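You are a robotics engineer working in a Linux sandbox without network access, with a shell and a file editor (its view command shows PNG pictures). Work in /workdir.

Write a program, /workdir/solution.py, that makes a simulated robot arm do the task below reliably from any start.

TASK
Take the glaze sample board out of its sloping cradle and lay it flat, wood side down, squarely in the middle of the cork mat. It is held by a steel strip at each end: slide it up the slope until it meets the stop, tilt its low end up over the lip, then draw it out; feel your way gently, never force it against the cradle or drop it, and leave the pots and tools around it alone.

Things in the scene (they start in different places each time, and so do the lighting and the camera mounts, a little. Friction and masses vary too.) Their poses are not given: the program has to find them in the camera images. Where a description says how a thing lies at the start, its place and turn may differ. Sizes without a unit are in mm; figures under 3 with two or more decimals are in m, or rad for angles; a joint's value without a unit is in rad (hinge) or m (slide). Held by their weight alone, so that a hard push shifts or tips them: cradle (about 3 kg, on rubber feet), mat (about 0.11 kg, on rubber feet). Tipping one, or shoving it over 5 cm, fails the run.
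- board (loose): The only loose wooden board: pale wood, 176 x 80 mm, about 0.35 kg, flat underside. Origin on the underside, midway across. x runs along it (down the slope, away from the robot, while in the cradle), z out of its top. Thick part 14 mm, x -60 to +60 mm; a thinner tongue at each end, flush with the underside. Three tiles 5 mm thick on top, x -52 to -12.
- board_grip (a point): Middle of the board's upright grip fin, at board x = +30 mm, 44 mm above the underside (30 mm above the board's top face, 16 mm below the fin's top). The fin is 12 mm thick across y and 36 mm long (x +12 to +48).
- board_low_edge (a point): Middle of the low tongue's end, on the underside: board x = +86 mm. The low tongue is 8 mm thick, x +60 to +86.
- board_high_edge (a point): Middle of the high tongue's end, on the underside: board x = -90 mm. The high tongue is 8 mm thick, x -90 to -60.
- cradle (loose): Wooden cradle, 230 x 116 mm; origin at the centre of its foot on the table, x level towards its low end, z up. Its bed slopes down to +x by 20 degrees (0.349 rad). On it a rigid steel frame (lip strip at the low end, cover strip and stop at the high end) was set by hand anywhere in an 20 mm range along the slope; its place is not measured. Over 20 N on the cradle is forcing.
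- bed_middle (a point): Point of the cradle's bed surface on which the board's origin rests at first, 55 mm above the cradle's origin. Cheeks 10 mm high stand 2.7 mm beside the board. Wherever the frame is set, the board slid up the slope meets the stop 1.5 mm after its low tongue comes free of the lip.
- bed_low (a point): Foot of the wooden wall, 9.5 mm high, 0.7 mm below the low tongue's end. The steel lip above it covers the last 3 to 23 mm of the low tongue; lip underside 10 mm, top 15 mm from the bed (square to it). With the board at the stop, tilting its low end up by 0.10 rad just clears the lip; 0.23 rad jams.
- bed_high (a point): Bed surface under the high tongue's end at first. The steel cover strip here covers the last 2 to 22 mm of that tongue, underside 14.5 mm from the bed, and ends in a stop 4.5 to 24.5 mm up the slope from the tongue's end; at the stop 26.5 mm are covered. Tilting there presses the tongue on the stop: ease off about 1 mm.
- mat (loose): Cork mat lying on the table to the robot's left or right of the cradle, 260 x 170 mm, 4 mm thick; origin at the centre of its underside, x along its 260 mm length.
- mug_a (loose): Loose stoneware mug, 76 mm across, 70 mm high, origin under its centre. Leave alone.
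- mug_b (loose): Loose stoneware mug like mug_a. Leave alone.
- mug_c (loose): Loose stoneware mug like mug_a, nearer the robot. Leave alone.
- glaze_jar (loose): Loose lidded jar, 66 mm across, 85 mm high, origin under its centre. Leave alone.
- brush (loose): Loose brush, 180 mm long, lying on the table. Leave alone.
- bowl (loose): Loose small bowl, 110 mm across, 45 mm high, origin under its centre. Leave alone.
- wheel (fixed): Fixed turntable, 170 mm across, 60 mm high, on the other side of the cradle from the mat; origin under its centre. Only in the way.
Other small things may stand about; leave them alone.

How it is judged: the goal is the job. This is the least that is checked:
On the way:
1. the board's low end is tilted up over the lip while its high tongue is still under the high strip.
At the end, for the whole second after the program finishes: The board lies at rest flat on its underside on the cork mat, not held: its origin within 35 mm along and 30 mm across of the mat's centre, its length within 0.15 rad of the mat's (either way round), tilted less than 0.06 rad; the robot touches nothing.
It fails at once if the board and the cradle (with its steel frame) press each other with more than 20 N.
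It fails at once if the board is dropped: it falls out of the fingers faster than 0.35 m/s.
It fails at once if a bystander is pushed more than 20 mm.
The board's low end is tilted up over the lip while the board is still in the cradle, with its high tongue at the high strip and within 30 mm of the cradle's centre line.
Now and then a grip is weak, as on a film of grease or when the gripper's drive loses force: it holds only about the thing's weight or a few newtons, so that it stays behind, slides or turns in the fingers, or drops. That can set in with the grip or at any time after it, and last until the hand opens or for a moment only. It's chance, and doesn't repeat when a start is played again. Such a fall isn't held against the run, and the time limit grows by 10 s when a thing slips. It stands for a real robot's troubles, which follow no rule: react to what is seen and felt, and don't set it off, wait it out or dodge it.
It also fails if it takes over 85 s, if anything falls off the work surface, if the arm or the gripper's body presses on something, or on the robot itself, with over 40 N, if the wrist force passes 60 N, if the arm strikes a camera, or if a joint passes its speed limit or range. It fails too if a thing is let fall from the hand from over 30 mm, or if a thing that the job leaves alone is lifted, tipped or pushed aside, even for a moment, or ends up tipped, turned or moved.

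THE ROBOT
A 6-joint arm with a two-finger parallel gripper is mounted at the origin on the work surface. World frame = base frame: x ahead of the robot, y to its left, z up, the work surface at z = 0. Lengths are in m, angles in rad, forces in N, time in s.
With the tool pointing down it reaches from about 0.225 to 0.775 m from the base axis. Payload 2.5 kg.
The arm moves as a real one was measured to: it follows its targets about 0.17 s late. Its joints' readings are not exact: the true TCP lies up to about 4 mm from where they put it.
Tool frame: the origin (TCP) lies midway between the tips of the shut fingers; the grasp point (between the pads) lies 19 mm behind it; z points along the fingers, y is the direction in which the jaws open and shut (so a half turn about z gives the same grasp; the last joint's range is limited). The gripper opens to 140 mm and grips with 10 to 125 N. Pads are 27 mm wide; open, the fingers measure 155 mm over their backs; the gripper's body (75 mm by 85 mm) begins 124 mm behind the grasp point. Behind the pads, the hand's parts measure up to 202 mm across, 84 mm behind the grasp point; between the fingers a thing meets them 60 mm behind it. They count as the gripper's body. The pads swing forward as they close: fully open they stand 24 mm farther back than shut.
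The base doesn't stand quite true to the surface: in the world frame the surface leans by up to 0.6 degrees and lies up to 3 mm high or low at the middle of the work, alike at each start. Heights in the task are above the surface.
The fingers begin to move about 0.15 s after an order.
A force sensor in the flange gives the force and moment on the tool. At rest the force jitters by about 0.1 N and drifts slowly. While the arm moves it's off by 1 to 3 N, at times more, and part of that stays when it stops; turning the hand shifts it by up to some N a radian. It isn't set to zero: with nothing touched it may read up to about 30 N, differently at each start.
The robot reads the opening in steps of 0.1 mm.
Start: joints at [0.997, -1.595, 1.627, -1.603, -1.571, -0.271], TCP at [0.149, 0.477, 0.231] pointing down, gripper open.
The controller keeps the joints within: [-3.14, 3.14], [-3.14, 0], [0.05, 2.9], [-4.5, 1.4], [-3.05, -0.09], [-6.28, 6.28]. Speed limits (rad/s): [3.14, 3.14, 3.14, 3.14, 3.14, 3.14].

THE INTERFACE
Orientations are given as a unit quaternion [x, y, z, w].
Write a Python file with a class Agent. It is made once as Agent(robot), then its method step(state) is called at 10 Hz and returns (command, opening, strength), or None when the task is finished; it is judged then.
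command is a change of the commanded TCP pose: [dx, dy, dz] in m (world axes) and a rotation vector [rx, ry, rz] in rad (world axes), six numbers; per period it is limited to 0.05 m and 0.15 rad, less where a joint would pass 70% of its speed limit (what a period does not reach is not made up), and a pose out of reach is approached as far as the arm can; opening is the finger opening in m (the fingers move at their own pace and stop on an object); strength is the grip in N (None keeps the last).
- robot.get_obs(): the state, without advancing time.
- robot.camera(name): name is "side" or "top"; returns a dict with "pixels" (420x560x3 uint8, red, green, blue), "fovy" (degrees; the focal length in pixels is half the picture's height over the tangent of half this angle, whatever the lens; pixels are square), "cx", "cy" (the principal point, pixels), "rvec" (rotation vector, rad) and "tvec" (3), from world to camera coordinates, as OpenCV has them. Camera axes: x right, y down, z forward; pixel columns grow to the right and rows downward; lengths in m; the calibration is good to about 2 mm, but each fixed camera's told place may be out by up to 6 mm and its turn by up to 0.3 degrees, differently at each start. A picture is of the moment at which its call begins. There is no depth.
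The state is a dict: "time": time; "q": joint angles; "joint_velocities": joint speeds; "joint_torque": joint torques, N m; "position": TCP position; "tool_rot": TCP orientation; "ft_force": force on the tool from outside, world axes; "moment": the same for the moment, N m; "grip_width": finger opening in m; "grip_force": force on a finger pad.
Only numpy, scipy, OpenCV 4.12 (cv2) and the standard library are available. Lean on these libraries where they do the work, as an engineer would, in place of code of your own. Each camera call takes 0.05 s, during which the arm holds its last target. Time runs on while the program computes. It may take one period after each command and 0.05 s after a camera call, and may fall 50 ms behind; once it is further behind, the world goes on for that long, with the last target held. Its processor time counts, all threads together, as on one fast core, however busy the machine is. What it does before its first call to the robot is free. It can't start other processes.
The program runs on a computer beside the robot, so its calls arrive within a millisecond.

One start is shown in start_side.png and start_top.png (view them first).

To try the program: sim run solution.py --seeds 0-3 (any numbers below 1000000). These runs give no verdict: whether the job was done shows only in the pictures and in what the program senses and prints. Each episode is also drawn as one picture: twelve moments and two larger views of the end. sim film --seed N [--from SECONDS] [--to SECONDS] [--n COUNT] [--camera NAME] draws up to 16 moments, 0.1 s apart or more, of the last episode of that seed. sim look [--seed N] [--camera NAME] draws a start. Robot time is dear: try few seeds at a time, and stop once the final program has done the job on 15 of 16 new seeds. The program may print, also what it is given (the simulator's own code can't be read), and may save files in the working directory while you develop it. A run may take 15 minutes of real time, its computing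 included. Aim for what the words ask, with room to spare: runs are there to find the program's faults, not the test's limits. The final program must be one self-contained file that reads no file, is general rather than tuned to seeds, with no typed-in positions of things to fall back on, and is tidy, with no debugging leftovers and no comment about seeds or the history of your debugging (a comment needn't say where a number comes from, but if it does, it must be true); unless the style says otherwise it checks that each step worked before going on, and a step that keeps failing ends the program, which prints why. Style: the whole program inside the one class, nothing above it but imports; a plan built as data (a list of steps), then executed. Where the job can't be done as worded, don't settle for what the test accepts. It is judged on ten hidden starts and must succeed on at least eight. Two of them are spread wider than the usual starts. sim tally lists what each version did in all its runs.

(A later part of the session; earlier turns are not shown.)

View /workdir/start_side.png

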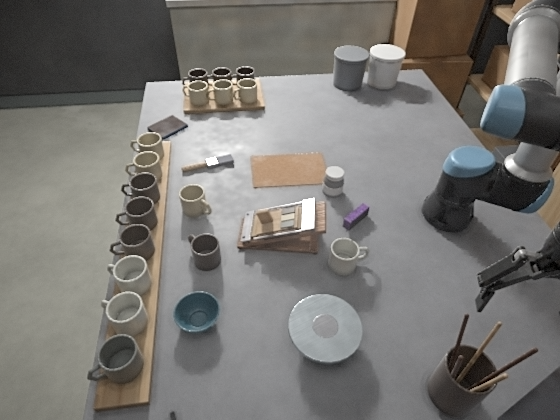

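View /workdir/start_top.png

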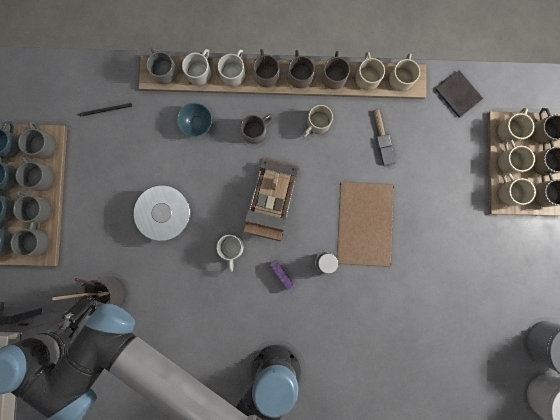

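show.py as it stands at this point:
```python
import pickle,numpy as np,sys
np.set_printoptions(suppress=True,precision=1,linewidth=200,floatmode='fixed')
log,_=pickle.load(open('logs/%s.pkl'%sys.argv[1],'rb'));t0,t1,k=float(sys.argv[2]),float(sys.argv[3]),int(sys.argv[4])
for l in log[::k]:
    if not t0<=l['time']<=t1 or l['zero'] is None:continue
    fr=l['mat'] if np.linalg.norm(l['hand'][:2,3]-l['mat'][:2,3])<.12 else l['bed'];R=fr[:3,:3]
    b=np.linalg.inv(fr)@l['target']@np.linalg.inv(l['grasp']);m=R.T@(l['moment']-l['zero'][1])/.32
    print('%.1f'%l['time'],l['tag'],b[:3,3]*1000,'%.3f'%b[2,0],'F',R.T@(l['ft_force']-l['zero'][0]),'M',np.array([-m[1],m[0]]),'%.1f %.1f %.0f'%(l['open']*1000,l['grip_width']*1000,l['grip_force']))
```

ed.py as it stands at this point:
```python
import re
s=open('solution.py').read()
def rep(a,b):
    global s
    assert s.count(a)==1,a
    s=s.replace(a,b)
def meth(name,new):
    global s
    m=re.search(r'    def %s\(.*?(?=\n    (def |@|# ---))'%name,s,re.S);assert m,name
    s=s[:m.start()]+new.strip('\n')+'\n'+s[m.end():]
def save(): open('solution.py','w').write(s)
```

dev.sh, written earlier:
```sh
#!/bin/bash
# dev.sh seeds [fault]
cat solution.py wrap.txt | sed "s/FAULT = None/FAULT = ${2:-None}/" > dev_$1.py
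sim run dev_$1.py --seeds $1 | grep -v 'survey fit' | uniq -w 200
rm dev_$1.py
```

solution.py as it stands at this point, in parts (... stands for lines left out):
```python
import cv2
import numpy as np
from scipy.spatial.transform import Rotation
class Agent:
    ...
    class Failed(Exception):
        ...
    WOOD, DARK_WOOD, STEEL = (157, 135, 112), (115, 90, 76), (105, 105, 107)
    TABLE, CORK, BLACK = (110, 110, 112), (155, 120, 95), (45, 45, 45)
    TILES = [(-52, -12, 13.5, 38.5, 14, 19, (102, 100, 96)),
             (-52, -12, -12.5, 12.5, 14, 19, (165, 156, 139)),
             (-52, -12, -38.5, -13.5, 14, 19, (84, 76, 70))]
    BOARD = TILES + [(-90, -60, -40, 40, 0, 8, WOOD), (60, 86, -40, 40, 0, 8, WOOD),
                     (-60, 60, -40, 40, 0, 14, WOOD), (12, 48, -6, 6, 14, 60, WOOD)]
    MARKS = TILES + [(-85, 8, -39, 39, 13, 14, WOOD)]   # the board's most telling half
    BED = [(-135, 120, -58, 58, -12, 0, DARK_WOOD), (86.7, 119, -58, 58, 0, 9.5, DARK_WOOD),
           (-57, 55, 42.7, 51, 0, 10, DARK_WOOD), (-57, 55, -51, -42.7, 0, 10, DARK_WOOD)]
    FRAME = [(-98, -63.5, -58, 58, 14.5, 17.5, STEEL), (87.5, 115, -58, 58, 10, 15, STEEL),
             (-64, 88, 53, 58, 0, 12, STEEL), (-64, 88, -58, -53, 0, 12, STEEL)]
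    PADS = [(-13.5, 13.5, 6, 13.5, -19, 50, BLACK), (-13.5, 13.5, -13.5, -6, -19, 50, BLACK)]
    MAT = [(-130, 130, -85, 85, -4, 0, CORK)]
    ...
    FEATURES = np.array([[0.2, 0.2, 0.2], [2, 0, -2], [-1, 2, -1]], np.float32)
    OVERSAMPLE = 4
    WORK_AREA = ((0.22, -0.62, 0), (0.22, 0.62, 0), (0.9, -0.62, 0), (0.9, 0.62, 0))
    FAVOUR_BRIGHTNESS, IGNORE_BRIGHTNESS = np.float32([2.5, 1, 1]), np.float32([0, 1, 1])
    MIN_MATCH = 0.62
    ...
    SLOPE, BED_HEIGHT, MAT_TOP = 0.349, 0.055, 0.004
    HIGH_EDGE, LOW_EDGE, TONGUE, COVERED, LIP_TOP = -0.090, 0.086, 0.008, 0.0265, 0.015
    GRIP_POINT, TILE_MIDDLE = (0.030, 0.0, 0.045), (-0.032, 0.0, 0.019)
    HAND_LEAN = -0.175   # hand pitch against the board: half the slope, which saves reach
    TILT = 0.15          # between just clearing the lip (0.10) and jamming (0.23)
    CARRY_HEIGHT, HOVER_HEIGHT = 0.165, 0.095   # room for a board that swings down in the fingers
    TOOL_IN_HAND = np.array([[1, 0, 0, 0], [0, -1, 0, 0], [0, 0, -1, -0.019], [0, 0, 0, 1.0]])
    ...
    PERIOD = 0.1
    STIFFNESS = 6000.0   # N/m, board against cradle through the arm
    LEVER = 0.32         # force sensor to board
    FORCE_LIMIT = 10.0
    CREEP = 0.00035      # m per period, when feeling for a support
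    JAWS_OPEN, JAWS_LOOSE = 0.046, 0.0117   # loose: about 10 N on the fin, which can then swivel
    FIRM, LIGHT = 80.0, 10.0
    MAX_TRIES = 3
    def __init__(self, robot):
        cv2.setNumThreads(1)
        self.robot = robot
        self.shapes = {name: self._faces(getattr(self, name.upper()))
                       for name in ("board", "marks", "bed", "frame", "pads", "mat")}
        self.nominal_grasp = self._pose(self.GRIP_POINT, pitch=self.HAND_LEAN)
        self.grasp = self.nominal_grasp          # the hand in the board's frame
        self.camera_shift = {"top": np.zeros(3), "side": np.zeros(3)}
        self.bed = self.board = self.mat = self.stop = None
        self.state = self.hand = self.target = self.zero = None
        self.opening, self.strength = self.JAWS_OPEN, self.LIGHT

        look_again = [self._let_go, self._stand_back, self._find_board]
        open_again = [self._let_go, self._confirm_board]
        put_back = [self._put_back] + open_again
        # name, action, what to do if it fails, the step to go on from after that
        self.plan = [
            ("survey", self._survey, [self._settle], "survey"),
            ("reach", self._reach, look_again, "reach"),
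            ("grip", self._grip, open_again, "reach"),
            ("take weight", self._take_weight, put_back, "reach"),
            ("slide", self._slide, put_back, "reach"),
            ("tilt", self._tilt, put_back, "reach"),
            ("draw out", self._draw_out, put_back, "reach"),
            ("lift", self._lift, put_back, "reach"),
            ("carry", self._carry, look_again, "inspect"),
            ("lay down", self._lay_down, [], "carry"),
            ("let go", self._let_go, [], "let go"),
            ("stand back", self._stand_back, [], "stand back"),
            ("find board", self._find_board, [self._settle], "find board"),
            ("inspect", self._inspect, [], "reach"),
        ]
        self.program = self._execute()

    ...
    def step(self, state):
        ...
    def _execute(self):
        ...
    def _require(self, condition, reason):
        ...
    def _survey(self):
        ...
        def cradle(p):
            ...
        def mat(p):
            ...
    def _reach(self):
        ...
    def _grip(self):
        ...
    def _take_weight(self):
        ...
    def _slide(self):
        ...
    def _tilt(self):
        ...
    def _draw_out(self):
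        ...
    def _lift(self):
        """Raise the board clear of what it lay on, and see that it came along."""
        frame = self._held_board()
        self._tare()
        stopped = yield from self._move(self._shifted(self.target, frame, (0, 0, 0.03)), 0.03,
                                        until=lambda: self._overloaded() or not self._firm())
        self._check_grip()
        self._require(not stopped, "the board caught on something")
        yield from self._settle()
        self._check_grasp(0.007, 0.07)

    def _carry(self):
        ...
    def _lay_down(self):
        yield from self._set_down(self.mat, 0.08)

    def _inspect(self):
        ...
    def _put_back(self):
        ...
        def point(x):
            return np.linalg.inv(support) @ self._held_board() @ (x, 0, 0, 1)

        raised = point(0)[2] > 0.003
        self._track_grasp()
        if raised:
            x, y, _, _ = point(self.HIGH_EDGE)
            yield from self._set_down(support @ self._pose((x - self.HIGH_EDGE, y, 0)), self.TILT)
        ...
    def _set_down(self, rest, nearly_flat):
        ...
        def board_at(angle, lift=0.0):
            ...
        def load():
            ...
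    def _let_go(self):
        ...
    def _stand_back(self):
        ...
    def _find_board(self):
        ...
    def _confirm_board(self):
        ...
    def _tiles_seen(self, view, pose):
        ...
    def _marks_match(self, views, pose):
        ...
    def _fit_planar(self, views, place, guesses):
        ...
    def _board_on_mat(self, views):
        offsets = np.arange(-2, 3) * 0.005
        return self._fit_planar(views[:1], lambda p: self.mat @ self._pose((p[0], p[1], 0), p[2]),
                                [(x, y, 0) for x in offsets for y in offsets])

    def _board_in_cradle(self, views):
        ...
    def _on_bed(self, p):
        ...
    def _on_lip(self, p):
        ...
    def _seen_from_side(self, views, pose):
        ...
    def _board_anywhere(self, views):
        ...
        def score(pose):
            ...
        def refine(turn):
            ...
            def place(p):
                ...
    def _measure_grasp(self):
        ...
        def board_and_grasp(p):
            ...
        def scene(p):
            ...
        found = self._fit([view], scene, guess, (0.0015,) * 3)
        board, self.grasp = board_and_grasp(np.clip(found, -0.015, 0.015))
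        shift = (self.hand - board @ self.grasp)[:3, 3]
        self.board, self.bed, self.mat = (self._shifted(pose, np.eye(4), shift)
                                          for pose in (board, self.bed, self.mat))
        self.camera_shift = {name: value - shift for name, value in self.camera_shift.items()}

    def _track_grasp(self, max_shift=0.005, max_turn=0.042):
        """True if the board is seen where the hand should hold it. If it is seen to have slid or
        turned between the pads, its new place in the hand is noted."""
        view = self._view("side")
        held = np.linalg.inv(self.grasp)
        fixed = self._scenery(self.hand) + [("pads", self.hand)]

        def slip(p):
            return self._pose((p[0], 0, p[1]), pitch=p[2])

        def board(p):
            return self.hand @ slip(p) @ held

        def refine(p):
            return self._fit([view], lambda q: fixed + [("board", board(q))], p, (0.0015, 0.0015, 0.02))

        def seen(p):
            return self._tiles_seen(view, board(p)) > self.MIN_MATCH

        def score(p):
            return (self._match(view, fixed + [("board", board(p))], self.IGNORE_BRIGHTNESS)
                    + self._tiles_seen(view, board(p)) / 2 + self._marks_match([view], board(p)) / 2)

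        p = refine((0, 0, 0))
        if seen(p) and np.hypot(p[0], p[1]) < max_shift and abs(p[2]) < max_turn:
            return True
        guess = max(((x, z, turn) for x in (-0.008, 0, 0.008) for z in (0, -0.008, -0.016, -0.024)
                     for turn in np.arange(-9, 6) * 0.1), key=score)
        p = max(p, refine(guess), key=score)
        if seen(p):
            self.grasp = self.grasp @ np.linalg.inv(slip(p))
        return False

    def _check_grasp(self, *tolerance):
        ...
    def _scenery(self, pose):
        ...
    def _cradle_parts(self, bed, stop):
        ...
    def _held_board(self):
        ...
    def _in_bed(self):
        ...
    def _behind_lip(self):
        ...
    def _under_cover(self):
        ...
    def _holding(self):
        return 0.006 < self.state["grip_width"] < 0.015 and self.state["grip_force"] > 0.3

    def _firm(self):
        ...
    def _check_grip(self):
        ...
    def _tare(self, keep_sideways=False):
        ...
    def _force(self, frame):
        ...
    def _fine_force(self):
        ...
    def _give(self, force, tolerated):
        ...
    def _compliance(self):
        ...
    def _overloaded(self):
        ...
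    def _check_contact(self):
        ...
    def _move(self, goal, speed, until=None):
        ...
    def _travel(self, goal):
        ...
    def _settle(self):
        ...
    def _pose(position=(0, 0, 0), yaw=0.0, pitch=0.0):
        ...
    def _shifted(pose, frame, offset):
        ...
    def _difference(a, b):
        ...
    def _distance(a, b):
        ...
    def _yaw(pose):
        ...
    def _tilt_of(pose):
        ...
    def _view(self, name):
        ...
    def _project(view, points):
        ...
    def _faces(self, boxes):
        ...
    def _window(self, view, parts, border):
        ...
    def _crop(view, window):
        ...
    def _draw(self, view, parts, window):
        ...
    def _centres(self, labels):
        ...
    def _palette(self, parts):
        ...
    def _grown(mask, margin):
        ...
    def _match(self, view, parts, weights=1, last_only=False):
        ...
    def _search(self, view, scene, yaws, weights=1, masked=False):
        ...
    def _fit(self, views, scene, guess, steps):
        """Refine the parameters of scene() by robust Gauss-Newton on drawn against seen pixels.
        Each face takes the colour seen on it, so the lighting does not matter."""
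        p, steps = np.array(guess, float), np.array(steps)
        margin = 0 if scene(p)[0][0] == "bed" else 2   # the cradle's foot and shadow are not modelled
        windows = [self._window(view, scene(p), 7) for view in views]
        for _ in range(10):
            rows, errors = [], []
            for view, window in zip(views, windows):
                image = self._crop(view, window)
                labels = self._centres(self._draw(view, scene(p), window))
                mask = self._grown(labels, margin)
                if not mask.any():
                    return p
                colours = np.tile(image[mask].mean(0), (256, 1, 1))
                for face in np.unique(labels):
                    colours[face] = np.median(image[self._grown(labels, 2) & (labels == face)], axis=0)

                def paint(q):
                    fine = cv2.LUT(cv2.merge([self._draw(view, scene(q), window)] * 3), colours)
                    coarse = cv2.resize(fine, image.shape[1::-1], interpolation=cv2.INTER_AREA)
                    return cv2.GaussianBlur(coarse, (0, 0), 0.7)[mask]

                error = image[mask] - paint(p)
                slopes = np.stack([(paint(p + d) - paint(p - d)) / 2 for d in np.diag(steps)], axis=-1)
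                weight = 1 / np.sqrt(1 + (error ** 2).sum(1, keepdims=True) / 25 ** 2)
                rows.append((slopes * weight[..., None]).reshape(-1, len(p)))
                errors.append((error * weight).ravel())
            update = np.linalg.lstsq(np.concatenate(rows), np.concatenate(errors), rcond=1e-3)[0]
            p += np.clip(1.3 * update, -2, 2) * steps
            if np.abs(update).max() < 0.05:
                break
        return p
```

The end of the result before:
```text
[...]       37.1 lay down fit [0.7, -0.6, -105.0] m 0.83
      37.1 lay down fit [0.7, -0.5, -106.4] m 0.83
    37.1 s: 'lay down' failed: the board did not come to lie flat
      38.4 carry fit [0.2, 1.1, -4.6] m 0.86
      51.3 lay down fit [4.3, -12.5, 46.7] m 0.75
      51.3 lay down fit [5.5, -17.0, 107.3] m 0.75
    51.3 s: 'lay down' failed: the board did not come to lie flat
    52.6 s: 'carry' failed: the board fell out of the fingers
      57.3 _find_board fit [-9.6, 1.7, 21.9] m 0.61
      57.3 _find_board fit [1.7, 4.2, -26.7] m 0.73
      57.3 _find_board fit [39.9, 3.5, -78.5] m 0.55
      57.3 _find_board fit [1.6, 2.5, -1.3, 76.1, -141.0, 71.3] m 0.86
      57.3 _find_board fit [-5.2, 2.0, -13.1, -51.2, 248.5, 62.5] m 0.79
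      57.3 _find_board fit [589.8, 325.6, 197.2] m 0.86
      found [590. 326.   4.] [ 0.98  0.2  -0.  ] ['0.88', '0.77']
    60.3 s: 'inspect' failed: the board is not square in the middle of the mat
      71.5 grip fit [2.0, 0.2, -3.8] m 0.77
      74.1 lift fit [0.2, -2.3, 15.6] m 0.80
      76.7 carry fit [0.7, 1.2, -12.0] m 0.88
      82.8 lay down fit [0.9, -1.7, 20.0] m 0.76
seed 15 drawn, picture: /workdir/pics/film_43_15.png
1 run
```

```bash
cd /workdir; python3 show.py 1925 19 28 3; echo;  python3 show.py 3774 26 33 2; ls -t logs | head -4
```

```bash
cd /workdir; K=$(ls -t logs | head -1 | cut -d. -f1); python3 show.py $K 31.5 38 2;python3 show.py $K 40 52 4; python3 - $K <<'E'
import pickle,numpy as np,cv2,sys
from solution import Agent
row=[]
for k,t0,t1 in ((sys.argv[1],29,53),(3774,27,40),(1925,20,30),(2950,38,47)):
  log,sh=pickle.load(open(f'/workdir/logs/{k}.pkl','rb'))
  for t,g,n,c,h in [x for x in sh if t1>x[0]>t0 and x[2]=='side']:
    class R: camera=staticmethod(lambda n:c)
    a=Agent(R);u=a._project(a._view('side'),h[:3,3]).astype(int)
    im=cv2.resize(c['pixels'][u[1]-35:u[1]+55,u[0]-45:u[0]+65],None,fx=4,fy=4,interpolation=cv2.INTER_CUBIC);cv2.putText(im,'%s %.1f'%(k,t),(5,20),0,.7,(255,0,0),2);row.append(im)
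log,sh=pickle.load(open(f'/workdir/logs/2950.pkl','rb'))
c=[x for x in sh if x[1]=='find board' and x[2]=='top'][0][3];u=a._project(a._view('top'),log[-1]['mat'][:3,3]).astype(int)
row.append(cv2.resize(c['pixels'][u[1]-45:u[1]+45,u[0]-55:u[0]+55],None,fx=4,fy=4,interpolation=cv2.INTER_CUBIC))
row+=[row[0]*0]*(12-len(row))
cv2.imwrite('/workdir/z.png',np.vstack([np.hstack(row[i:i+4]) for i in (0,4,8)])[...,::-1])
E
```

View /workdir/z.png

```text
19.2 tilt [-6.9 -0.9 10.0] 0.101 F [ 1.7 -0.1 -1.0] M [0.6 0.1] 0.0 9.6 78
19.5 tilt [-6.9 -0.9 11.3] 0.116 F [-0.8  0.7  2.5] M [-1.8  0.3] 0.0 12.0 79
19.8 _put_back [-6.9 -0.9 11.4] 0.118 F [-1.3 -0.2  2.5] M [-1.9  0.3] 0.0 12.0 0
20.1 _put_back [-6.9 -0.9 11.5] 0.118 F [-1.6 -0.0  3.6] M [-2.0  0.4] 0.0 12.0 79
20.4 _put_back [-4.2 -0.9 -0.4] 0.020 F [0.0 0.0 0.0] M [-0.0  0.0] 0.0 12.0 79
21.1 _put_back [-4.2 -0.9 -1.5] 0.020 F [-0.1  0.2 -0.1] M [-0.1  0.0] 0.0 12.0 79
21.4 _put_back [-4.2 -0.9 -2.5] 0.020 F [0.0 0.4 0.5] M [-0.1  0.1] 0.0 12.0 79
21.7 _put_back [-4.2 -0.9 -3.6] 0.020 F [-0.2  0.7  0.2] M [-0.1  0.2] 0.0 12.0 79
22.0 _put_back [-4.2 -0.9 -4.6] 0.020 F [0.1 0.8 0.7] M [-0.2  0.2] 0.0 12.0 79
22.3 _put_back [-4.2 -0.9 -5.7] 0.020 F [0.5 0.8 1.2] M [-0.2  0.2] 0.0 12.0 79
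22.6 _put_back [-4.2 -0.9 -6.4] 0.020 F [-0.5  0.7  0.5] M [-0.2  0.2] 11.7 12.0 79
22.9 _put_back [-4.2 -0.9 -6.4] 0.020 F [0.2 1.1 0.9] M [-0.2  0.2] 11.7 12.0 79
23.2 _put_back [-3.6 -0.9 -7.4] 0.020 F [0.0 0.9 0.4] M [-0.4  0.1] 11.7 12.0 79
23.5 _put_back [-3.5 -0.9 -8.4] 0.020 F [-0.9  0.8  1.2] M [-0.3  0.1] 11.7 12.0 79
23.8 _put_back [-3.5 -0.9 -9.5] 0.020 F [-0.4  0.5  0.8] M [-0.2  0.1] 11.7 12.0 79
24.1 _put_back [ -3.5  -0.9 -10.5] 0.020 F [-0.9  0.4 -0.2] M [-0.1  0.1] 11.7 12.0 79
24.4 _put_back [ -3.5  -0.9 -11.6] 0.020 F [-0.5 -0.2  0.1] M [-0.1 -0.0] 11.7 12.0 79
24.7 _put_back [ -3.5  -0.9 -12.6] 0.020 F [ 0.2  0.1 -0.1] M [-0.0 -0.0] 11.7 12.0 79
25.0 _put_back [ -3.5  -0.9 -13.7] 0.020 F [-0.6  0.5 -0.3] M [-0.0 -0.1] 11.7 12.0 79
25.3 _put_back [ -3.5  -0.9 -14.7] 0.020 F [-0.3  0.2  0.4] M [-0.1 -0.1] 11.7 12.0 79
25.6 _put_back [ -3.5  -0.9 -15.8] 0.020 F [0.2 0.2 0.5] M [-0.1 -0.0] 11.7 12.0 79
25.9 _put_back [ -3.5  -0.9 -16.8] 0.020 F [-0.3  0.6  0.4] M [-0.1 -0.1] 11.7 12.0 79
26.2 _put_back [ -3.5  -0.9 -17.9] 0.020 F [-0.0  0.6  0.7] M [-0.1 -0.1] 11.7 12.0 79
26.5 _put_back [ -3.5  -0.9 -17.5] 0.020 F [-0.5  0.8  0.2] M [ 0.0 -0.2] 11.7 12.0 79
26.8 _put_back [ -3.5  -0.9 -17.5] 0.020 F [ 0.3  0.5 -0.2] M [ 0.1 -0.1] 11.7 12.0 79

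26.0 lift [15.6 -0.1 20.0] 0.149 F [ 0.1 -0.3 -0.1] M [-0.0 -0.0] 0.0 9.7 78
26.2 lift [14.8 -0.1 25.5] 0.149 F [ 0.8 -0.2  0.1] M [-0.0  0.0] 0.0 9.7 78
26.4 lift [13.7 -0.1 32.6] 0.149 F [ 0.7 -0.4  0.4] M [-0.0  0.0] 0.0 9.7 79
26.6 lift [12.7 -0.1 39.8] 0.149 F [1.6 0.0 1.8] M [-0.3  0.1] 0.0 11.9 79
26.8 lift [11.8 -0.1 45.3] 0.149 F [ 0.3 -0.4  0.2] M [-0.5  0.0] 0.0 11.9 79
27.0 lift [11.5 -0.1 47.5] 0.149 F [ 0.1 -0.4  0.5] M [-0.5 -0.1] 0.0 11.9 79
27.2 lift [11.5 -0.1 47.5] 0.149 F [ 0.9 -0.6  0.9] M [-0.5 -0.0] 0.0 11.9 79
27.4 lift [11.5 -0.1 47.5] 0.149 F [ 1.5 -0.8  0.4] M [-0.5 -0.0] 0.0 11.9 79
28.0 _put_back [29.5 -0.0 39.1] 0.421 F [ 1.5 -0.6  0.6] M [-0.4 -0.1] 0.0 11.9 79
28.2 _put_back [29.5 -0.0 39.1] 0.421 F [ 1.9 -0.8  1.3] M [ 0.1 -0.2] 0.0 11.9 79
28.4 _put_back [29.5 -0.0 39.1] 0.421 F [ 1.5 -0.9  1.8] M [ 0.1 -0.2] 0.0 11.9 79
28.6 _put_back [29.5 -0.0 38.4] 0.421 F [ 0.6 -0.1  0.2] M [ 0.1 -0.0] 0.0 11.9 79
28.8 _put_back [29.5 -0.0 37.7] 0.421 F [ 1.8 -0.0  1.5] M [1.6 0.1] 0.0 11.9 79
29.0 _put_back [29.5 -0.0 37.7] 0.421 F [ 2.6 -0.4  2.1] M [ 2.6 -0.0] 11.7 11.9 79
29.2 _put_back [29.5 -0.0 37.7] 0.421 F [ 2.5 -0.3  2.5] M [2.6 0.0] 11.7 11.9 79
29.4 _put_back [33.3 -0.0 34.1] 0.421 F [1.9 0.1 1.8] M [1.9 0.0] 11.7 11.9 79
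29.6 _put_back [36.8 -0.0 30.3] 0.421 F [0.2 0.3 1.8] M [1.0 0.1] 11.7 11.9 79
29.8 _put_back [40.3 -0.0 26.4] 0.421 F [-0.2  1.1  1.1] M [0.5 0.1] 11.7 11.9 79
30.0 _put_back [43.6 -0.0 22.4] 0.421 F [-0.6  0.4  0.2] M [0.2 0.1] 11.7 11.9 79
30.2 _put_back [46.7 -0.0 18.3] 0.421 F [-0.7  0.2  0.8] M [0.0 0.0] 11.7 11.9 79
30.4 _put_back [49.6 -0.0 14.0] 0.421 F [-1.3  0.1  0.6] M [-0.1 -0.0] 11.7 11.9 79
30.6 _put_back [50.0 -0.0 13.4] 0.421 F [-0.7 -0.1  1.0] M [-0.1 -0.0] 11.7 11.9 79
30.8 _put_back [50.4 -0.0 12.7] 0.421 F [-0.3  0.1  0.5] M [-0.5 -0.1] 11.7 11.9 79
31.0 _put_back [50.9 -0.0 12.1] 0.421 F [-0.6  0.6  1.2] M [-0.5  0.0] 11.7 11.9 79
31.2 _put_back [51.3 -0.0 11.5] 0.421 F [-0.9  0.4  1.1] M [-0.6  0.0] 11.7 11.9 79
31.4 _put_back [51.7 -0.0 10.8] 0.421 F [-0.8  0.2  0.8] M [-0.6 -0.0] 11.7 11.9 79
31.6 _put_back [52.1 -0.0 10.2] 0.421 F [-0.6  0.6  1.1] M [-0.6 -0.0] 11.7 11.9 79
31.8 _put_back [52.5 -0.0  9.5] 0.421 F [-0.7  1.1  0.8] M [-0.6  0.0] 11.7 11.9 79
32.0 _put_back [52.6 -0.0  9.6] 0.421 F [-4.1  1.4  5.4] M [-2.5  0.6] 11.7 11.9 79
32.2 _put_back [52.6 -0.0  9.6] 0.421 F [-4.8  1.2  5.1] M [-2.5  0.5] 11.7 11.9 79
32.4 _put_back [52.6 -0.0  9.6] 0.421 F [-4.4  1.0  4.6] M [-2.6  0.5] 11.7 11.9 79
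991.pkl
2950.pkl
3774.pkl
1925.pkl
```

```text
31.7 lay down [-18.2   0.0  71.4] 0.687 F [ 0.0  0.2 -1.2] M [-0.2 -0.1] 0.0 11.8 79
31.9 lay down [-23.8   0.0  70.9] 0.687 F [ 1.2  0.1 -0.6] M [-0.2 -0.0] 0.0 11.8 79
32.1 lay down [-24.6   0.0  70.8] 0.687 F [ 0.6  0.4 -1.0] M [-0.3 -0.0] 0.0 11.8 79
32.3 lay down [-24.6   0.0  70.8] 0.687 F [ 0.6 -0.5 -0.7] M [-0.2 -0.0] 0.0 11.8 79
32.5 lay down [-24.6   0.0  70.5] 0.687 F [0.0 0.0 0.0] M [-0.0  0.0] 0.0 11.8 79
32.7 lay down [-24.6   0.0  69.8] 0.687 F [-0.1 -0.1  0.8] M [-0.0 -0.0] 0.0 11.8 79
32.9 lay down [-24.6   0.0  69.1] 0.687 F [0.1 0.4 0.7] M [-0.0 -0.0] 0.0 11.8 79
33.1 lay down [-24.6   0.0  68.4] 0.687 F [0.1 0.2 0.8] M [ 0.0 -0.0] 0.0 11.8 79
33.3 lay down [-24.6   0.0  67.7] 0.687 F [-0.1 -0.1  1.3] M [0.1 0.0] 0.0 11.8 79
33.5 lay down [-24.6   0.0  67.0] 0.687 F [0.0 0.8 1.0] M [ 0.0 -0.1] 0.0 11.8 79
33.7 lay down [-24.6   0.0  66.3] 0.687 F [-0.8  0.2  1.7] M [0.1 0.1] 0.0 11.8 79
33.9 lay down [-24.6   0.0  65.6] 0.687 F [-1.0  0.2  0.9] M [0.1 0.0] 0.0 11.8 79
34.1 lay down [-24.6   0.0  64.9] 0.687 F [-0.9 -0.2  1.0] M [0.1 0.0] 0.0 11.8 79
34.3 lay down [-24.6   0.0  64.2] 0.687 F [-1.6 -0.3  1.8] M [0.2 0.1] 0.0 11.8 79
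34.5 lay down [-24.6   0.0  63.5] 0.687 F [-0.9 -0.4  1.4] M [0.1 0.1] 0.0 11.8 79
34.7 lay down [-24.6   0.0  62.8] 0.687 F [-0.6  0.2  1.2] M [0.1 0.0] 0.0 11.8 79
34.9 lay down [-24.6   0.0  62.1] 0.687 F [-0.2 -0.4  1.0] M [0.1 0.1] 0.0 11.8 79
35.1 lay down [-24.6   0.0  61.7] 0.687 F [-0.8 -0.7  0.9] M [0.0 0.0] 11.7 11.8 79
35.3 lay down [-24.6   0.0  61.7] 0.687 F [-0.7 -0.2  0.8] M [0.1 0.0] 11.7 11.8 79
35.5 lay down [-22.1   0.0  60.6] 0.687 F [-0.9 -0.3  0.8] M [0.1 0.0] 11.7 11.8 79
35.7 lay down [-17.2   0.0  58.4] 0.687 F [-0.5 -0.2  0.7] M [-0.0  0.1] 11.7 11.8 79
35.9 lay down [-12.4   0.0  55.9] 0.687 F [-0.6 -0.1  0.5] M [0.1 0.0] 11.7 11.8 79
36.1 lay down [-7.7  0.0 53.3] 0.687 F [-0.9  0.5 -0.0] M [ 0.1 -0.1] 11.7 11.8 79
36.3 lay down [-3.1  0.0 50.4] 0.687 F [-0.9 -0.2  3.2] M [0.5 0.2] 11.7 11.8 79
36.5 lay down [ 1.3  0.0 47.4] 0.687 F [-0.0 -0.2  3.8] M [1.9 0.1] 11.7 11.8 79
36.7 lay down [ 1.3  0.0 47.8] 0.687 F [1.0 0.3 5.7] M [3.1 0.2] 11.7 11.8 79
36.9 lay down [ 1.3  0.0 47.8] 0.687 F [ 0.5 -0.4  5.2] M [2.5 0.2] 11.7 11.8 79
37.1 carry [-1.7  0.0 48.9] 0.599 F [ 0.2 -0.1  5.1] M [2.3 0.1] 0.0 11.8 79
37.6 carry [17.5  0.0 66.2] 0.599 F [-1.6 -0.7  0.3] M [-0.4  0.1] 0.0 11.8 79
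37.8 carry [36.7  0.0 83.5] 0.599 F [-1.3 -0.2  0.3] M [-0.0  0.0] 0.0 11.8 79
40.3 lay down [-17.9   0.0  62.9] 0.599 F [ 0.6 -0.4  0.5] M [-0.1  0.0] 0.0 11.8 79
40.7 lay down [-17.9   0.0  61.5] 0.599 F [-0.5  0.1 -0.4] M [0.0 0.0] 0.0 11.8 79
41.1 lay down [-17.9   0.0  60.1] 0.599 F [ 0.0  0.5 -0.2] M [-0.0 -0.0] 0.0 11.8 79
41.5 lay down [-17.9   0.0  58.7] 0.599 F [-0.3  0.5  0.1] M [0.0 0.0] 0.0 11.8 79
41.9 lay down [-17.9   0.0  57.3] 0.599 F [-0.4  0.6 -0.0] M [0.1 0.0] 0.0 11.8 79
42.3 lay down [-17.9   0.0  55.9] 0.599 F [-1.3  0.8 -0.2] M [ 0.1 -0.0] 0.0 11.8 79
42.7 lay down [-17.9   0.0  54.5] 0.599 F [-0.9  1.3  0.0] M [ 0.1 -0.0] 0.0 11.8 79
43.1 lay down [-17.9   0.0  53.8] 0.599 F [-0.7  1.3  0.7] M [ 0.0 -0.1] 11.7 11.8 79
43.5 lay down [-13.2   0.0  51.1] 0.599 F [-1.4  1.2  0.6] M [-0.0 -0.0] 11.7 11.8 79
43.9 lay down [-4.2 -0.0 45.2] 0.599 F [-0.6  1.1 -0.6] M [ 0.0 -0.1] 11.7 11.8 79
44.3 lay down [ 4.3  0.0 38.6] 0.599 F [-0.0  1.1  2.7] M [ 1.8 -0.0] 11.7 11.8 79
44.7 lay down [12.3 -0.0 31.3] 0.599 F [0.6 1.2 2.9] M [ 1.8 -0.1] 11.7 11.8 79
45.1 lay down [19.6  0.0 23.4] 0.599 F [0.0 0.6 2.3] M [ 1.4 -0.1] 11.7 11.8 79
45.5 lay down [26.3  0.0 14.9] 0.599 F [-0.1  0.7  2.5] M [ 1.3 -0.1] 11.7 11.8 79
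45.9 lay down [32.3 -0.0  6.0] 0.599 F [0.1 0.2 2.4] M [ 1.1 -0.2] 11.7 11.8 79
46.3 lay down [33.1 -0.0  4.6] 0.599 F [0.1 0.7 1.9] M [ 1.0 -0.2] 11.7 11.8 79
46.7 lay down [33.9 -0.0  3.3] 0.599 F [-0.2  1.6  1.7] M [ 1.0 -0.2] 11.7 11.8 79
47.1 lay down [34.7 -0.0  1.9] 0.599 F [-0.5  0.8  1.3] M [ 1.1 -0.3] 11.7 11.8 79
47.5 lay down [35.5 -0.0  0.5] 0.599 F [-0.7  1.1  1.2] M [ 1.2 -0.3] 11.7 11.8 79
47.9 lay down [36.2 -0.0 -0.9] 0.599 F [-0.4  0.9  1.9] M [ 1.0 -0.3] 11.7 11.8 79
48.3 lay down [37.0 -0.0 -2.3] 0.599 F [0.1 0.7 1.8] M [ 1.0 -0.3] 11.7 11.8 79
48.7 lay down [37.7 -0.0 -3.7] 0.599 F [-0.6  0.5  1.6] M [ 1.0 -0.3] 11.7 11.8 79
49.1 lay down [38.4 -0.0 -5.1] 0.599 F [-0.4  0.7  2.0] M [ 1.1 -0.2] 11.7 11.8 79
49.5 lay down [39.1 -0.0 -6.5] 0.599 F [-0.2  0.3  1.7] M [ 1.0 -0.2] 11.7 11.8 79
49.9 lay down [39.6 -0.0 -7.9] 0.599 F [-0.6  0.5  1.3] M [ 1.1 -0.2] 11.7 11.8 79
50.3 lay down [39.6 -0.0 -9.3] 0.599 F [-0.5  0.1  2.4] M [ 1.0 -0.1] 11.7 11.8 79
50.7 lay down [ 39.6  -0.0 -10.7] 0.599 F [-0.5  0.2  2.1] M [ 1.2 -0.1] 11.7 11.8 79
51.1 lay down [ 39.6  -0.0 -10.3] 0.599 F [-4.0 -0.4  6.8] M [-1.3 -0.6] 11.7 11.8 79
51.9 carry [ 0.4 -0.0 17.0] -0.099 F [-1.2  0.5 -0.9] M [-0.1 -0.1] 0.0 11.8 79
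```

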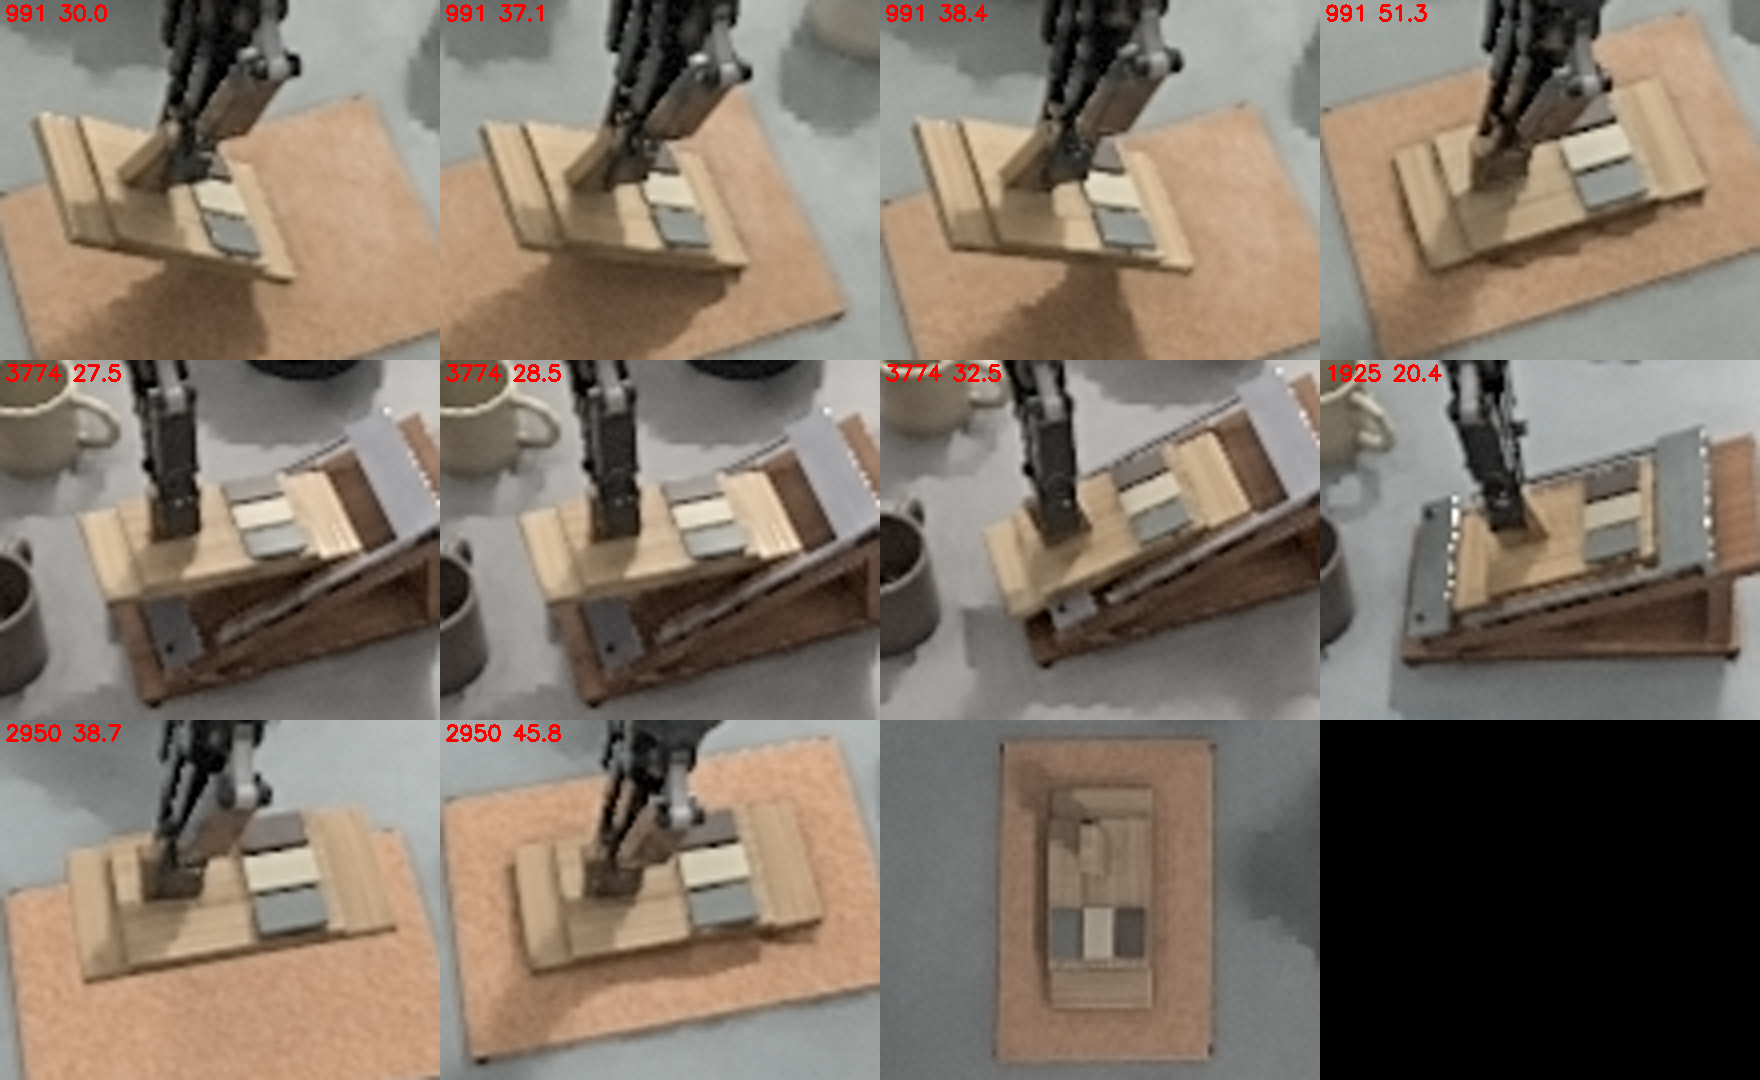

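```bash
cd /workdir; cat > tfeat.py <<'E'
import solution,pickle,sys,glob
from solution import *
np.set_printoptions(suppress=True,precision=0,linewidth=220,floatmode='fixed')
class R:
    def camera(s,n):return s.d[n]
norm,lw,own=float(sys.argv[1]),float(sys.argv[2]),int(sys.argv[3])
class A(Agent):
    def _fit(s,views,scene,g,st):
        vs=[]
        for v in views:
            im=v['image'].copy();L=im[...,0:1]/.6
            im[...,1:]*=(150/(L+15))**norm;im[...,0]*=lw;vs.append(dict(v,image=im))
        sc=scene
        if own and scene(g)[0][0]=='mat' and len(scene(g))>1: sc=lambda p:scene(p)[1:]
        return super()._fit(vs,sc,g,st)
res={}
for k in (7251,1041,2692,1650,257,2888,2178,2950,247,2784,3235,674):
    log,sh=pickle.load(open(f'logs/{k}.pkl','rb'));r=R();a=A(r)
    for t in sorted({x[0] for x in sh}):
        L=[x for x in sh if x[0]==t];r.d={x[2]:x[3] for x in L};a.hand=a.target=L[0][4];tag=L[0][1]
        if tag=='survey':list(a._survey())
        elif tag=='_find_board' and k not in(247,2784,3235,674):list(a._find_board())
        elif tag in('find board','inspect'):
            e=np.linalg.inv(a.mat)@a._board_on_mat([a._view('top'),a._view('side')]);res.setdefault('final',[]).append(e[[0,1,1],[3,3,0]]*1000)
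            e=np.linalg.inv(a.mat)@a._fit_planar([a._view('top'),a._view('side')],lambda p:a.mat@a._pose((p[0],p[1],0),p[2]),[(0,0,0)]);res.setdefault('final2',[]).append(e[[0,1,1],[3,3,0]]*1000)
        elif tag=='grip':
            if k==2950 and t>15: a.board=log[int(t*10)-12]['board']
            a._measure_grasp()
        elif tag in('slide','tilt','draw out','lift','carry','lay down'):
            if (k,tag) in((2888,'tilt'),(2178,'draw out')) and t<30: continue
            view=a._view('side');held=np.linalg.inv(a.grasp);fixed=a._scenery(a.hand)+[('pads',a.hand)]
            sc=lambda p,n='board':fixed+[(n,a.hand@a._pose((p[0],0,p[1]),pitch=p[2])@held)]
            res.setdefault(tag,[]).append(a._fit([view],sc,(0,0,0),(.0015,.0015,.02))*1000)
print(sys.argv[1:],*['%s %s%s'%(n[:6],np.sqrt(np.mean(np.square(v),0)),np.abs(v).max(0)) for n,v in res.items()])
E
export OMP_NUM_THREADS=1; for c in "0 1 0" "1 1 0" "1 0.4 0" "1 0 0"; do python3 tfeat.py $c & done; wait;for c in "0 1 1" "1 1 1" "1 0.4 1" "1 0.2 0"; do python3 tfeat.py $c & done; wait
```

```text
['0', '1', '0'] slide [ 1.  1. 15.][ 1.  2. 26.] tilt [ 1.  2. 14.][ 1.  4. 23.] draw o [1. 2. 8.][ 1.  4. 16.] lift [ 1.  1. 10.][ 1.  3. 15.] carry [2. 3. 7.][ 4.  6. 12.] lay do [ 2.  6. 30.][ 4. 12. 61.] final [ 3.  3. 29.][ 5.  5. 62.] final2 [ 2.  3. 13.][ 4.  6. 35.]
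['1', '1', '0'] slide [ 1.  1. 17.][ 1.  2. 25.] tilt [ 1.  2. 15.][ 2.  5. 26.] draw o [ 1.  3. 10.][ 1.  4. 17.] lift [ 1.  1. 11.][ 1.  2. 18.] carry [2. 2. 6.][ 4.  5. 10.] lay do [ 2.  4. 10.][ 4.  7. 21.] final [ 2.  2. 13.][ 5.  3. 27.] final2 [2. 3. 7.][ 4.  5. 16.]
['1', '0.4', '0'] slide [ 1.  3. 36.][ 2.  6. 66.] tilt [ 1.  3. 21.][ 2.  7. 45.] draw o [ 1.  4. 22.][ 2.  7. 49.] lift [ 1.  2. 17.][ 2.  3. 33.] carry [2. 3. 7.][ 4.  4. 18.] lay do [2. 4. 7.][ 4.  7. 12.] final [ 3.  2. 11.][ 5.  3. 27.] final2 [2. 2. 7.][ 4.  4. 17.]
['1', '0', '0'] slide [ 2.  3. 30.][ 3.  6. 62.] tilt [ 1.  3. 23.][ 3.  8. 55.] draw o [ 1.  5. 29.][ 2.  7. 56.] lift [ 1.  3. 19.][ 2.  4. 43.] carry [2. 3. 8.][ 4.  5. 18.] lay do [2. 4. 8.][ 5.  7. 15.] final [ 3.  2. 11.][ 5.  3. 29.] final2 [2. 2. 8.][ 4.  4. 16.]
['0', '1', '1'] slide [ 1.  1. 15.][ 1.  2. 26.] tilt [ 1.  2. 14.][ 1.  4. 23.] draw o [1. 2. 8.][ 1.  4. 16.] lift [ 1.  1. 10.][ 1.  3. 15.] carry [ 2.  4. 12.][ 5.  7. 26.] lay do [ 2.  4. 21.][ 4.  6. 47.] final [ 2.  2. 17.][ 5.  4. 35.] final2 [2. 3. 9.][ 3.  6. 18.]
['1', '1', '1'] slide [ 1.  1. 17.][ 1.  2. 25.] tilt [ 1.  2. 15.][ 2.  5. 26.] draw o [ 1.  3. 10.][ 1.  4. 17.] lift [ 1.  1. 11.][ 1.  2. 18.] carry [ 2.  3. 15.][ 4.  6. 35.] lay do [ 2.  4. 12.][ 4.  6. 24.] final [2. 1. 8.][ 5.  3. 18.] final2 [2. 3. 7.][ 4.  4. 13.]
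['1', '0.4', '1'] slide [ 1.  3. 36.][ 2.  6. 66.] tilt [ 1.  3. 21.][ 2.  7. 45.] draw o [ 1.  4. 22.][ 2.  7. 49.] lift [ 1.  2. 17.][ 2.  3. 33.] carry [ 3.  6. 24.][ 7. 16. 53.] lay do [2. 3. 9.][ 4.  6. 15.] final [3. 1. 7.][ 5.  3. 13.] final2 [2. 2. 8.][ 4.  4. 14.]
['1', '0.2', '0'] slide [ 1.  2. 23.][ 3.  6. 58.] tilt [ 1.  3. 23.][ 3.  7. 49.] draw o [ 1.  5. 27.][ 2.  7. 53.] lift [ 1.  2. 19.][ 1.  4. 41.] carry [2. 3. 9.][ 4.  5. 18.] lay do [2. 4. 8.][ 4.  7. 14.] final [ 3.  2. 12.][ 5.  3. 30.] final2 [2. 2. 8.][ 4.  4. 18.]
```

```bash
cd /workdir; python3 - <<'E'
import ed
from ed import rep,meth
rep('''        margin = 0 if scene(p)[0][0] == "bed" else 2   # the cradle's foot and shadow are not modelled
''','''        in_cradle = scene(p)[0][0] == "bed"
        margin = 0 if in_cradle else 2   # the cradle's foot is not modelled
''')
rep('''                image = self._crop(view, window)
''','''                image = self._crop(view, window).copy()
                if not in_cradle:   # colour relative to brightness, so a cast shadow is no edge
                    image[..., 1:] *= 90 / (image[..., :1] + 9)
''')
rep('''        return self._fit_planar(views[:1], lambda p: self.mat @''','''        return self._fit_planar(views, lambda p: self.mat @''')
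rep("max_shift=0.005, max_turn=0.042","max_shift=0.006, max_turn=0.042")
rep("frame, (0, 0, 0.03)), 0.03,","frame, (0, 0, 0.016)), 0.025,")
rep('''        return 0.006 < self.state["grip_width"] < 0.015 and self.state["grip_force"] > 0.3
''','''        pressing = self.opening == 0 or self.state["grip_force"] > 0.1
        return pressing and 0.006 < self.state["grip_width"] < 0.015
''')
rep("self._set_down(support @ self._pose((x - self.HIGH_EDGE, y, 0)), self.TILT)","self._set_down(support @ self._pose((x - self.HIGH_EDGE, y, 0)), 0.13 if in_cradle else 0.0)")
rep("self._set_down(self.mat, 0.08)","self._set_down(self.mat)")
meth('_set_down','''
    def _set_down(self, rest, propped=0.0):
        """Land the board's lower edge as in the pose `rest`, then let the board swivel down in
        loosened fingers until it is borne, at a tilt of no more than about `propped`."""
        board = np.linalg.inv(rest) @ self._held_board()
        tilt = self._tilt_of(board)
        edge = self._pose((self.HIGH_EDGE if tilt > 0 else self.LOW_EDGE, 0, 0))
        height = (board @ edge)[2, 3]

        def board_at(angle, lift=0.0):
            return rest @ edge @ self._pose((0, 0, lift), pitch=-angle) @ np.linalg.inv(edge)

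        def steep():
            return abs(tilt) > propped + 0.09

        def load():
            return self._force(rest)[2]

        if height > 0.012:
            height = 0.003 if steep() else 0.008
            self._tare()
            blocked = yield from self._move(board_at(tilt, height) @ self.grasp, 0.05, until=self._overloaded)
            yield from self._settle()
            self._require(not blocked, "the board did not come down freely")
            self._tare()
        while load() < 2 and height > (-0.002 if abs(tilt) > 0.06 else -0.008):
            height -= self.CREEP
            yield self._shifted(self.target, rest, (0, 0, -self.CREEP))
        self.opening, self.strength = self.JAWS_LOOSE, self.LIGHT
        yield from self._settle()

        beyond = 0.0
        while load() < (9 if steep() else 5) and beyond < 0.01 and self._holding():
            if abs(tilt) > 0.01:
                turn = np.sign(tilt) * (0.018 if steep() and load() < 5 else self.CREEP / 0.12)
                shift = ((board_at(tilt - turn) - board_at(tilt)) @ self.grasp)[:3, 3]
                tilt -= turn
            else:
                shift = -self.CREEP * rest[:3, 2]
                beyond += self.CREEP
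            shift += rest[:3, 0] * 2 * self._give(self._force(rest)[0], 1.5)
            yield self._shifted(self.target, np.eye(4), shift)
        borne = load() > 2
        yield self._shifted(self.target, rest, (0, 0, self.CREEP))
        yield from self._settle()
        self.grasp = np.linalg.inv(board_at(tilt)) @ self.target
        if self._holding():
            self._require(borne, "nothing felt under the board")
            self._track_grasp(0.012, 0.06)
            tilt = self._tilt_of(np.linalg.inv(rest) @ self._held_board())
            self._require(not steep(), "the board did not come to lie flat")
''')
ed.save()
E
./dev.sh 13 "('tilt',2.0,99,0.01197)" > o1 & ./dev.sh 14 "('lift',0.3,99,0.0119)" >o2 & ./dev.sh 15 "('carry',1.8,99,0.01175)" >o3 & ./dev.sh 16 "('carry',2.0,0.5,0.01215)" > o4; wait; cat o1 o2 o3 o4
```

```text
seed 13: ran (55.9 s, 1.15 s of it while the program computed)
  peaks (forces smoothed over 0.04 s; joint_speed as a share of its limit): {'wrist_N': 7.73, 'joint_speed': 0.2}
  printed:
      12.6 grip fit [0.3, -1.0, 3.4] m 0.76
      17.1 slide fit [0.2, -0.1, -3.9] m 0.77
      FAULT at 19.2
      20.7 tilt fit [2.3, -18.5, 106.2] m 0.78
      20.7 tilt fit [2.5, -19.7, 131.7] m 0.78
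    20.7 s: 'tilt' failed: the board slipped in the fingers
      21.7 _put_back fit [-0.0, 0.1, -2.5] m 0.78
      26.9 grip fit [-0.4, -0.3, 1.1] m 0.77
      30.0 slide fit [-0.2, -0.3, -3.5] m 0.77
      33.4 tilt fit [0.0, -1.0, -17.9] m 0.75
      36.9 draw out fit [0.4, -2.8, 5.2] m 0.79
      38.2 lift fit [0.2, -2.1, -4.8] m 0.78
      42.1 carry fit [-0.7, -4.5, 0.7] m 0.88
      48.7 lay down fit [-2.1, -10.7, 21.9] m 0.70
      54.1 find board fit [0.5, 4.2, 0.4] m 0.81
      found [566. 397.   6.] [0.99 0.16 0.  ] ['0.85', '0.82']
    54.6 s: the board lies on the mat
    log 1925 final error mm/mrad [0.5 4.2 0.  0.4] stop 6.8
seed 13 drawn, picture: /workdir/pics/film_46_13.png
1 run
seed 14: ran (57.73 s, 0.97 s of it while the program computed)
  peaks (forces smoothed over 0.04 s; joint_speed as a share of its limit): {'wrist_N': 8.46, 'joint_speed': 0.22}
  printed:
      12.6 grip fit [0.5, -0.1, 1.5] m 0.77
      18.9 slide fit [-0.0, 0.3, -3.9] m 0.77
      22.4 tilt fit [-0.4, -1.8, 5.3] m 0.75
      25.8 draw out fit [0.1, -0.7, -6.6] m 0.78
      FAULT at 26.1667
      27.2 lift fit [1.1, -1.3, -162.3] m 0.78
      27.2 lift fit [1.2, -1.4, -160.7] m 0.78
    27.2 s: 'lift' failed: the board slipped in the fingers
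      28.1 _put_back fit [0.1, -0.2, 3.1] m 0.78
      32.6 _put_back fit [1.2, -1.0, 7.4] m 0.79
      37.4 grip fit [1.1, -0.3, -1.7] m 0.79
      39.6 lift fit [-0.6, -1.1, 3.5] m 0.77
      43.6 carry fit [-1.7, -2.8, -6.3] m 0.90
      50.1 lay down fit [-2.4, -7.2, 1.2] m 0.75
      56.0 find board fit [-0.8, 3.3, 3.6] m 0.85
      found [523. 369.   5.] [ 0.98 -0.21  0.  ] ['0.82', '0.78']
    56.4 s: the board lies on the mat
    log 3774 final error mm/mrad [-0.8  3.3  0.   3.6] stop 17.3
seed 14 drawn, picture: /workdir/pics/film_44_14.png
1 run
seed 15: ran (52.55 s, 1.1 s of it while the program computed)
  peaks (forces smoothed over 0.04 s; joint_speed as a share of its limit): {'wrist_N': 8.0, 'joint_speed': 0.22}
  printed:
    12.8 s: 'grip' failed: the grip has lost its force
      17.4 grip fit [0.2, -1.1, 0.4] m 0.73
      22.3 slide fit [0.3, 0.5, -15.5] m 0.73
      25.9 tilt fit [0.2, -1.5, -12.4] m 0.72
      29.3 draw out fit [0.5, -2.0, 3.3] m 0.75
      30.6 lift fit [0.2, -1.1, -8.1] m 0.75
      FAULT at 32.5
      34.6 carry fit [-6.2, -6.1, -103.6] m 0.67
      34.6 carry fit [3.8, -9.4, -747.0] m 0.85
      45.6 lay down fit [2.8, -10.5, 25.0] m 0.74
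      50.9 find board fit [4.7, 3.7, 1.1] m 0.85
      found [546. 319.   4.] [0.98 0.17 0.  ] ['0.86', '0.78']
    51.2 s: the board lies on the mat
    log 991 final error mm/mrad [4.7 3.7 0.  1.1] stop 9.4
seed 15 drawn, picture: /workdir/pics/film_47_15.png
1 run
seed 16: ran (67.26 s, 3.86 s of it while the program computed)
  peaks (forces smoothed over 0.04 s; joint_speed as a share of its limit): {'wrist_N': 7.44, 'joint_speed': 0.22}
  printed:
      12.5 grip fit [0.1, -1.2, 3.8] m 0.74
      17.1 slide fit [0.9, -0.4, 8.0] m 0.75
      20.7 tilt fit [0.4, -1.6, -2.3] m 0.73
      24.1 draw out fit [0.7, -1.5, 7.0] m 0.76
      25.5 lift fit [0.3, -0.7, 0.9] m 0.75
      FAULT at 27.525
    28.2 s: 'carry' failed: the board fell out of the fingers
      33.1 _find_board fit [1.3, -13.5, 39.2] m 0.49
      33.1 _find_board fit [5.9, 3.5, -31.0] m 0.73
      33.1 _find_board fit [36.1, 3.8, -70.3] m 0.56
      33.1 _find_board fit [-6.5, 0.0, -11.3, 127.2, 191.5, -63.8] m 0.81
      33.1 _find_board fit [5.0, -0.3, -0.7, -92.5, -133.8, -4.6] m 0.69
      33.1 _find_board fit [494.2, 302.0, 64.0] m 0.81
      found [494. 302.   2.] [ 1.    0.06 -0.  ] ['0.85', '0.63']
    36.3 s: 'inspect' failed: the board is not square in the middle of the mat
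      47.6 grip fit [-1.3, 0.3, -3.8] m 0.83
      49.9 lift fit [0.0, 0.3, 5.2] m 0.81
      52.9 carry fit [-0.0, 1.6, -16.2] m 0.85
      60.0 lay down fit [-1.6, -8.2, 56.9] m 0.65
      65.4 find board fit [1.5, 2.3, 9.4] m 0.78
      found [463. 391.   6.] [0.99 0.11 0.  ] ['0.77', '0.73']
    66.0 s: the board lies on the mat
    log 3518 final error mm/mrad [1.5 2.3 0.  9.4] stop 8.2
seed 16 drawn, picture: /workdir/pics/film_45_16.png
1 run
```

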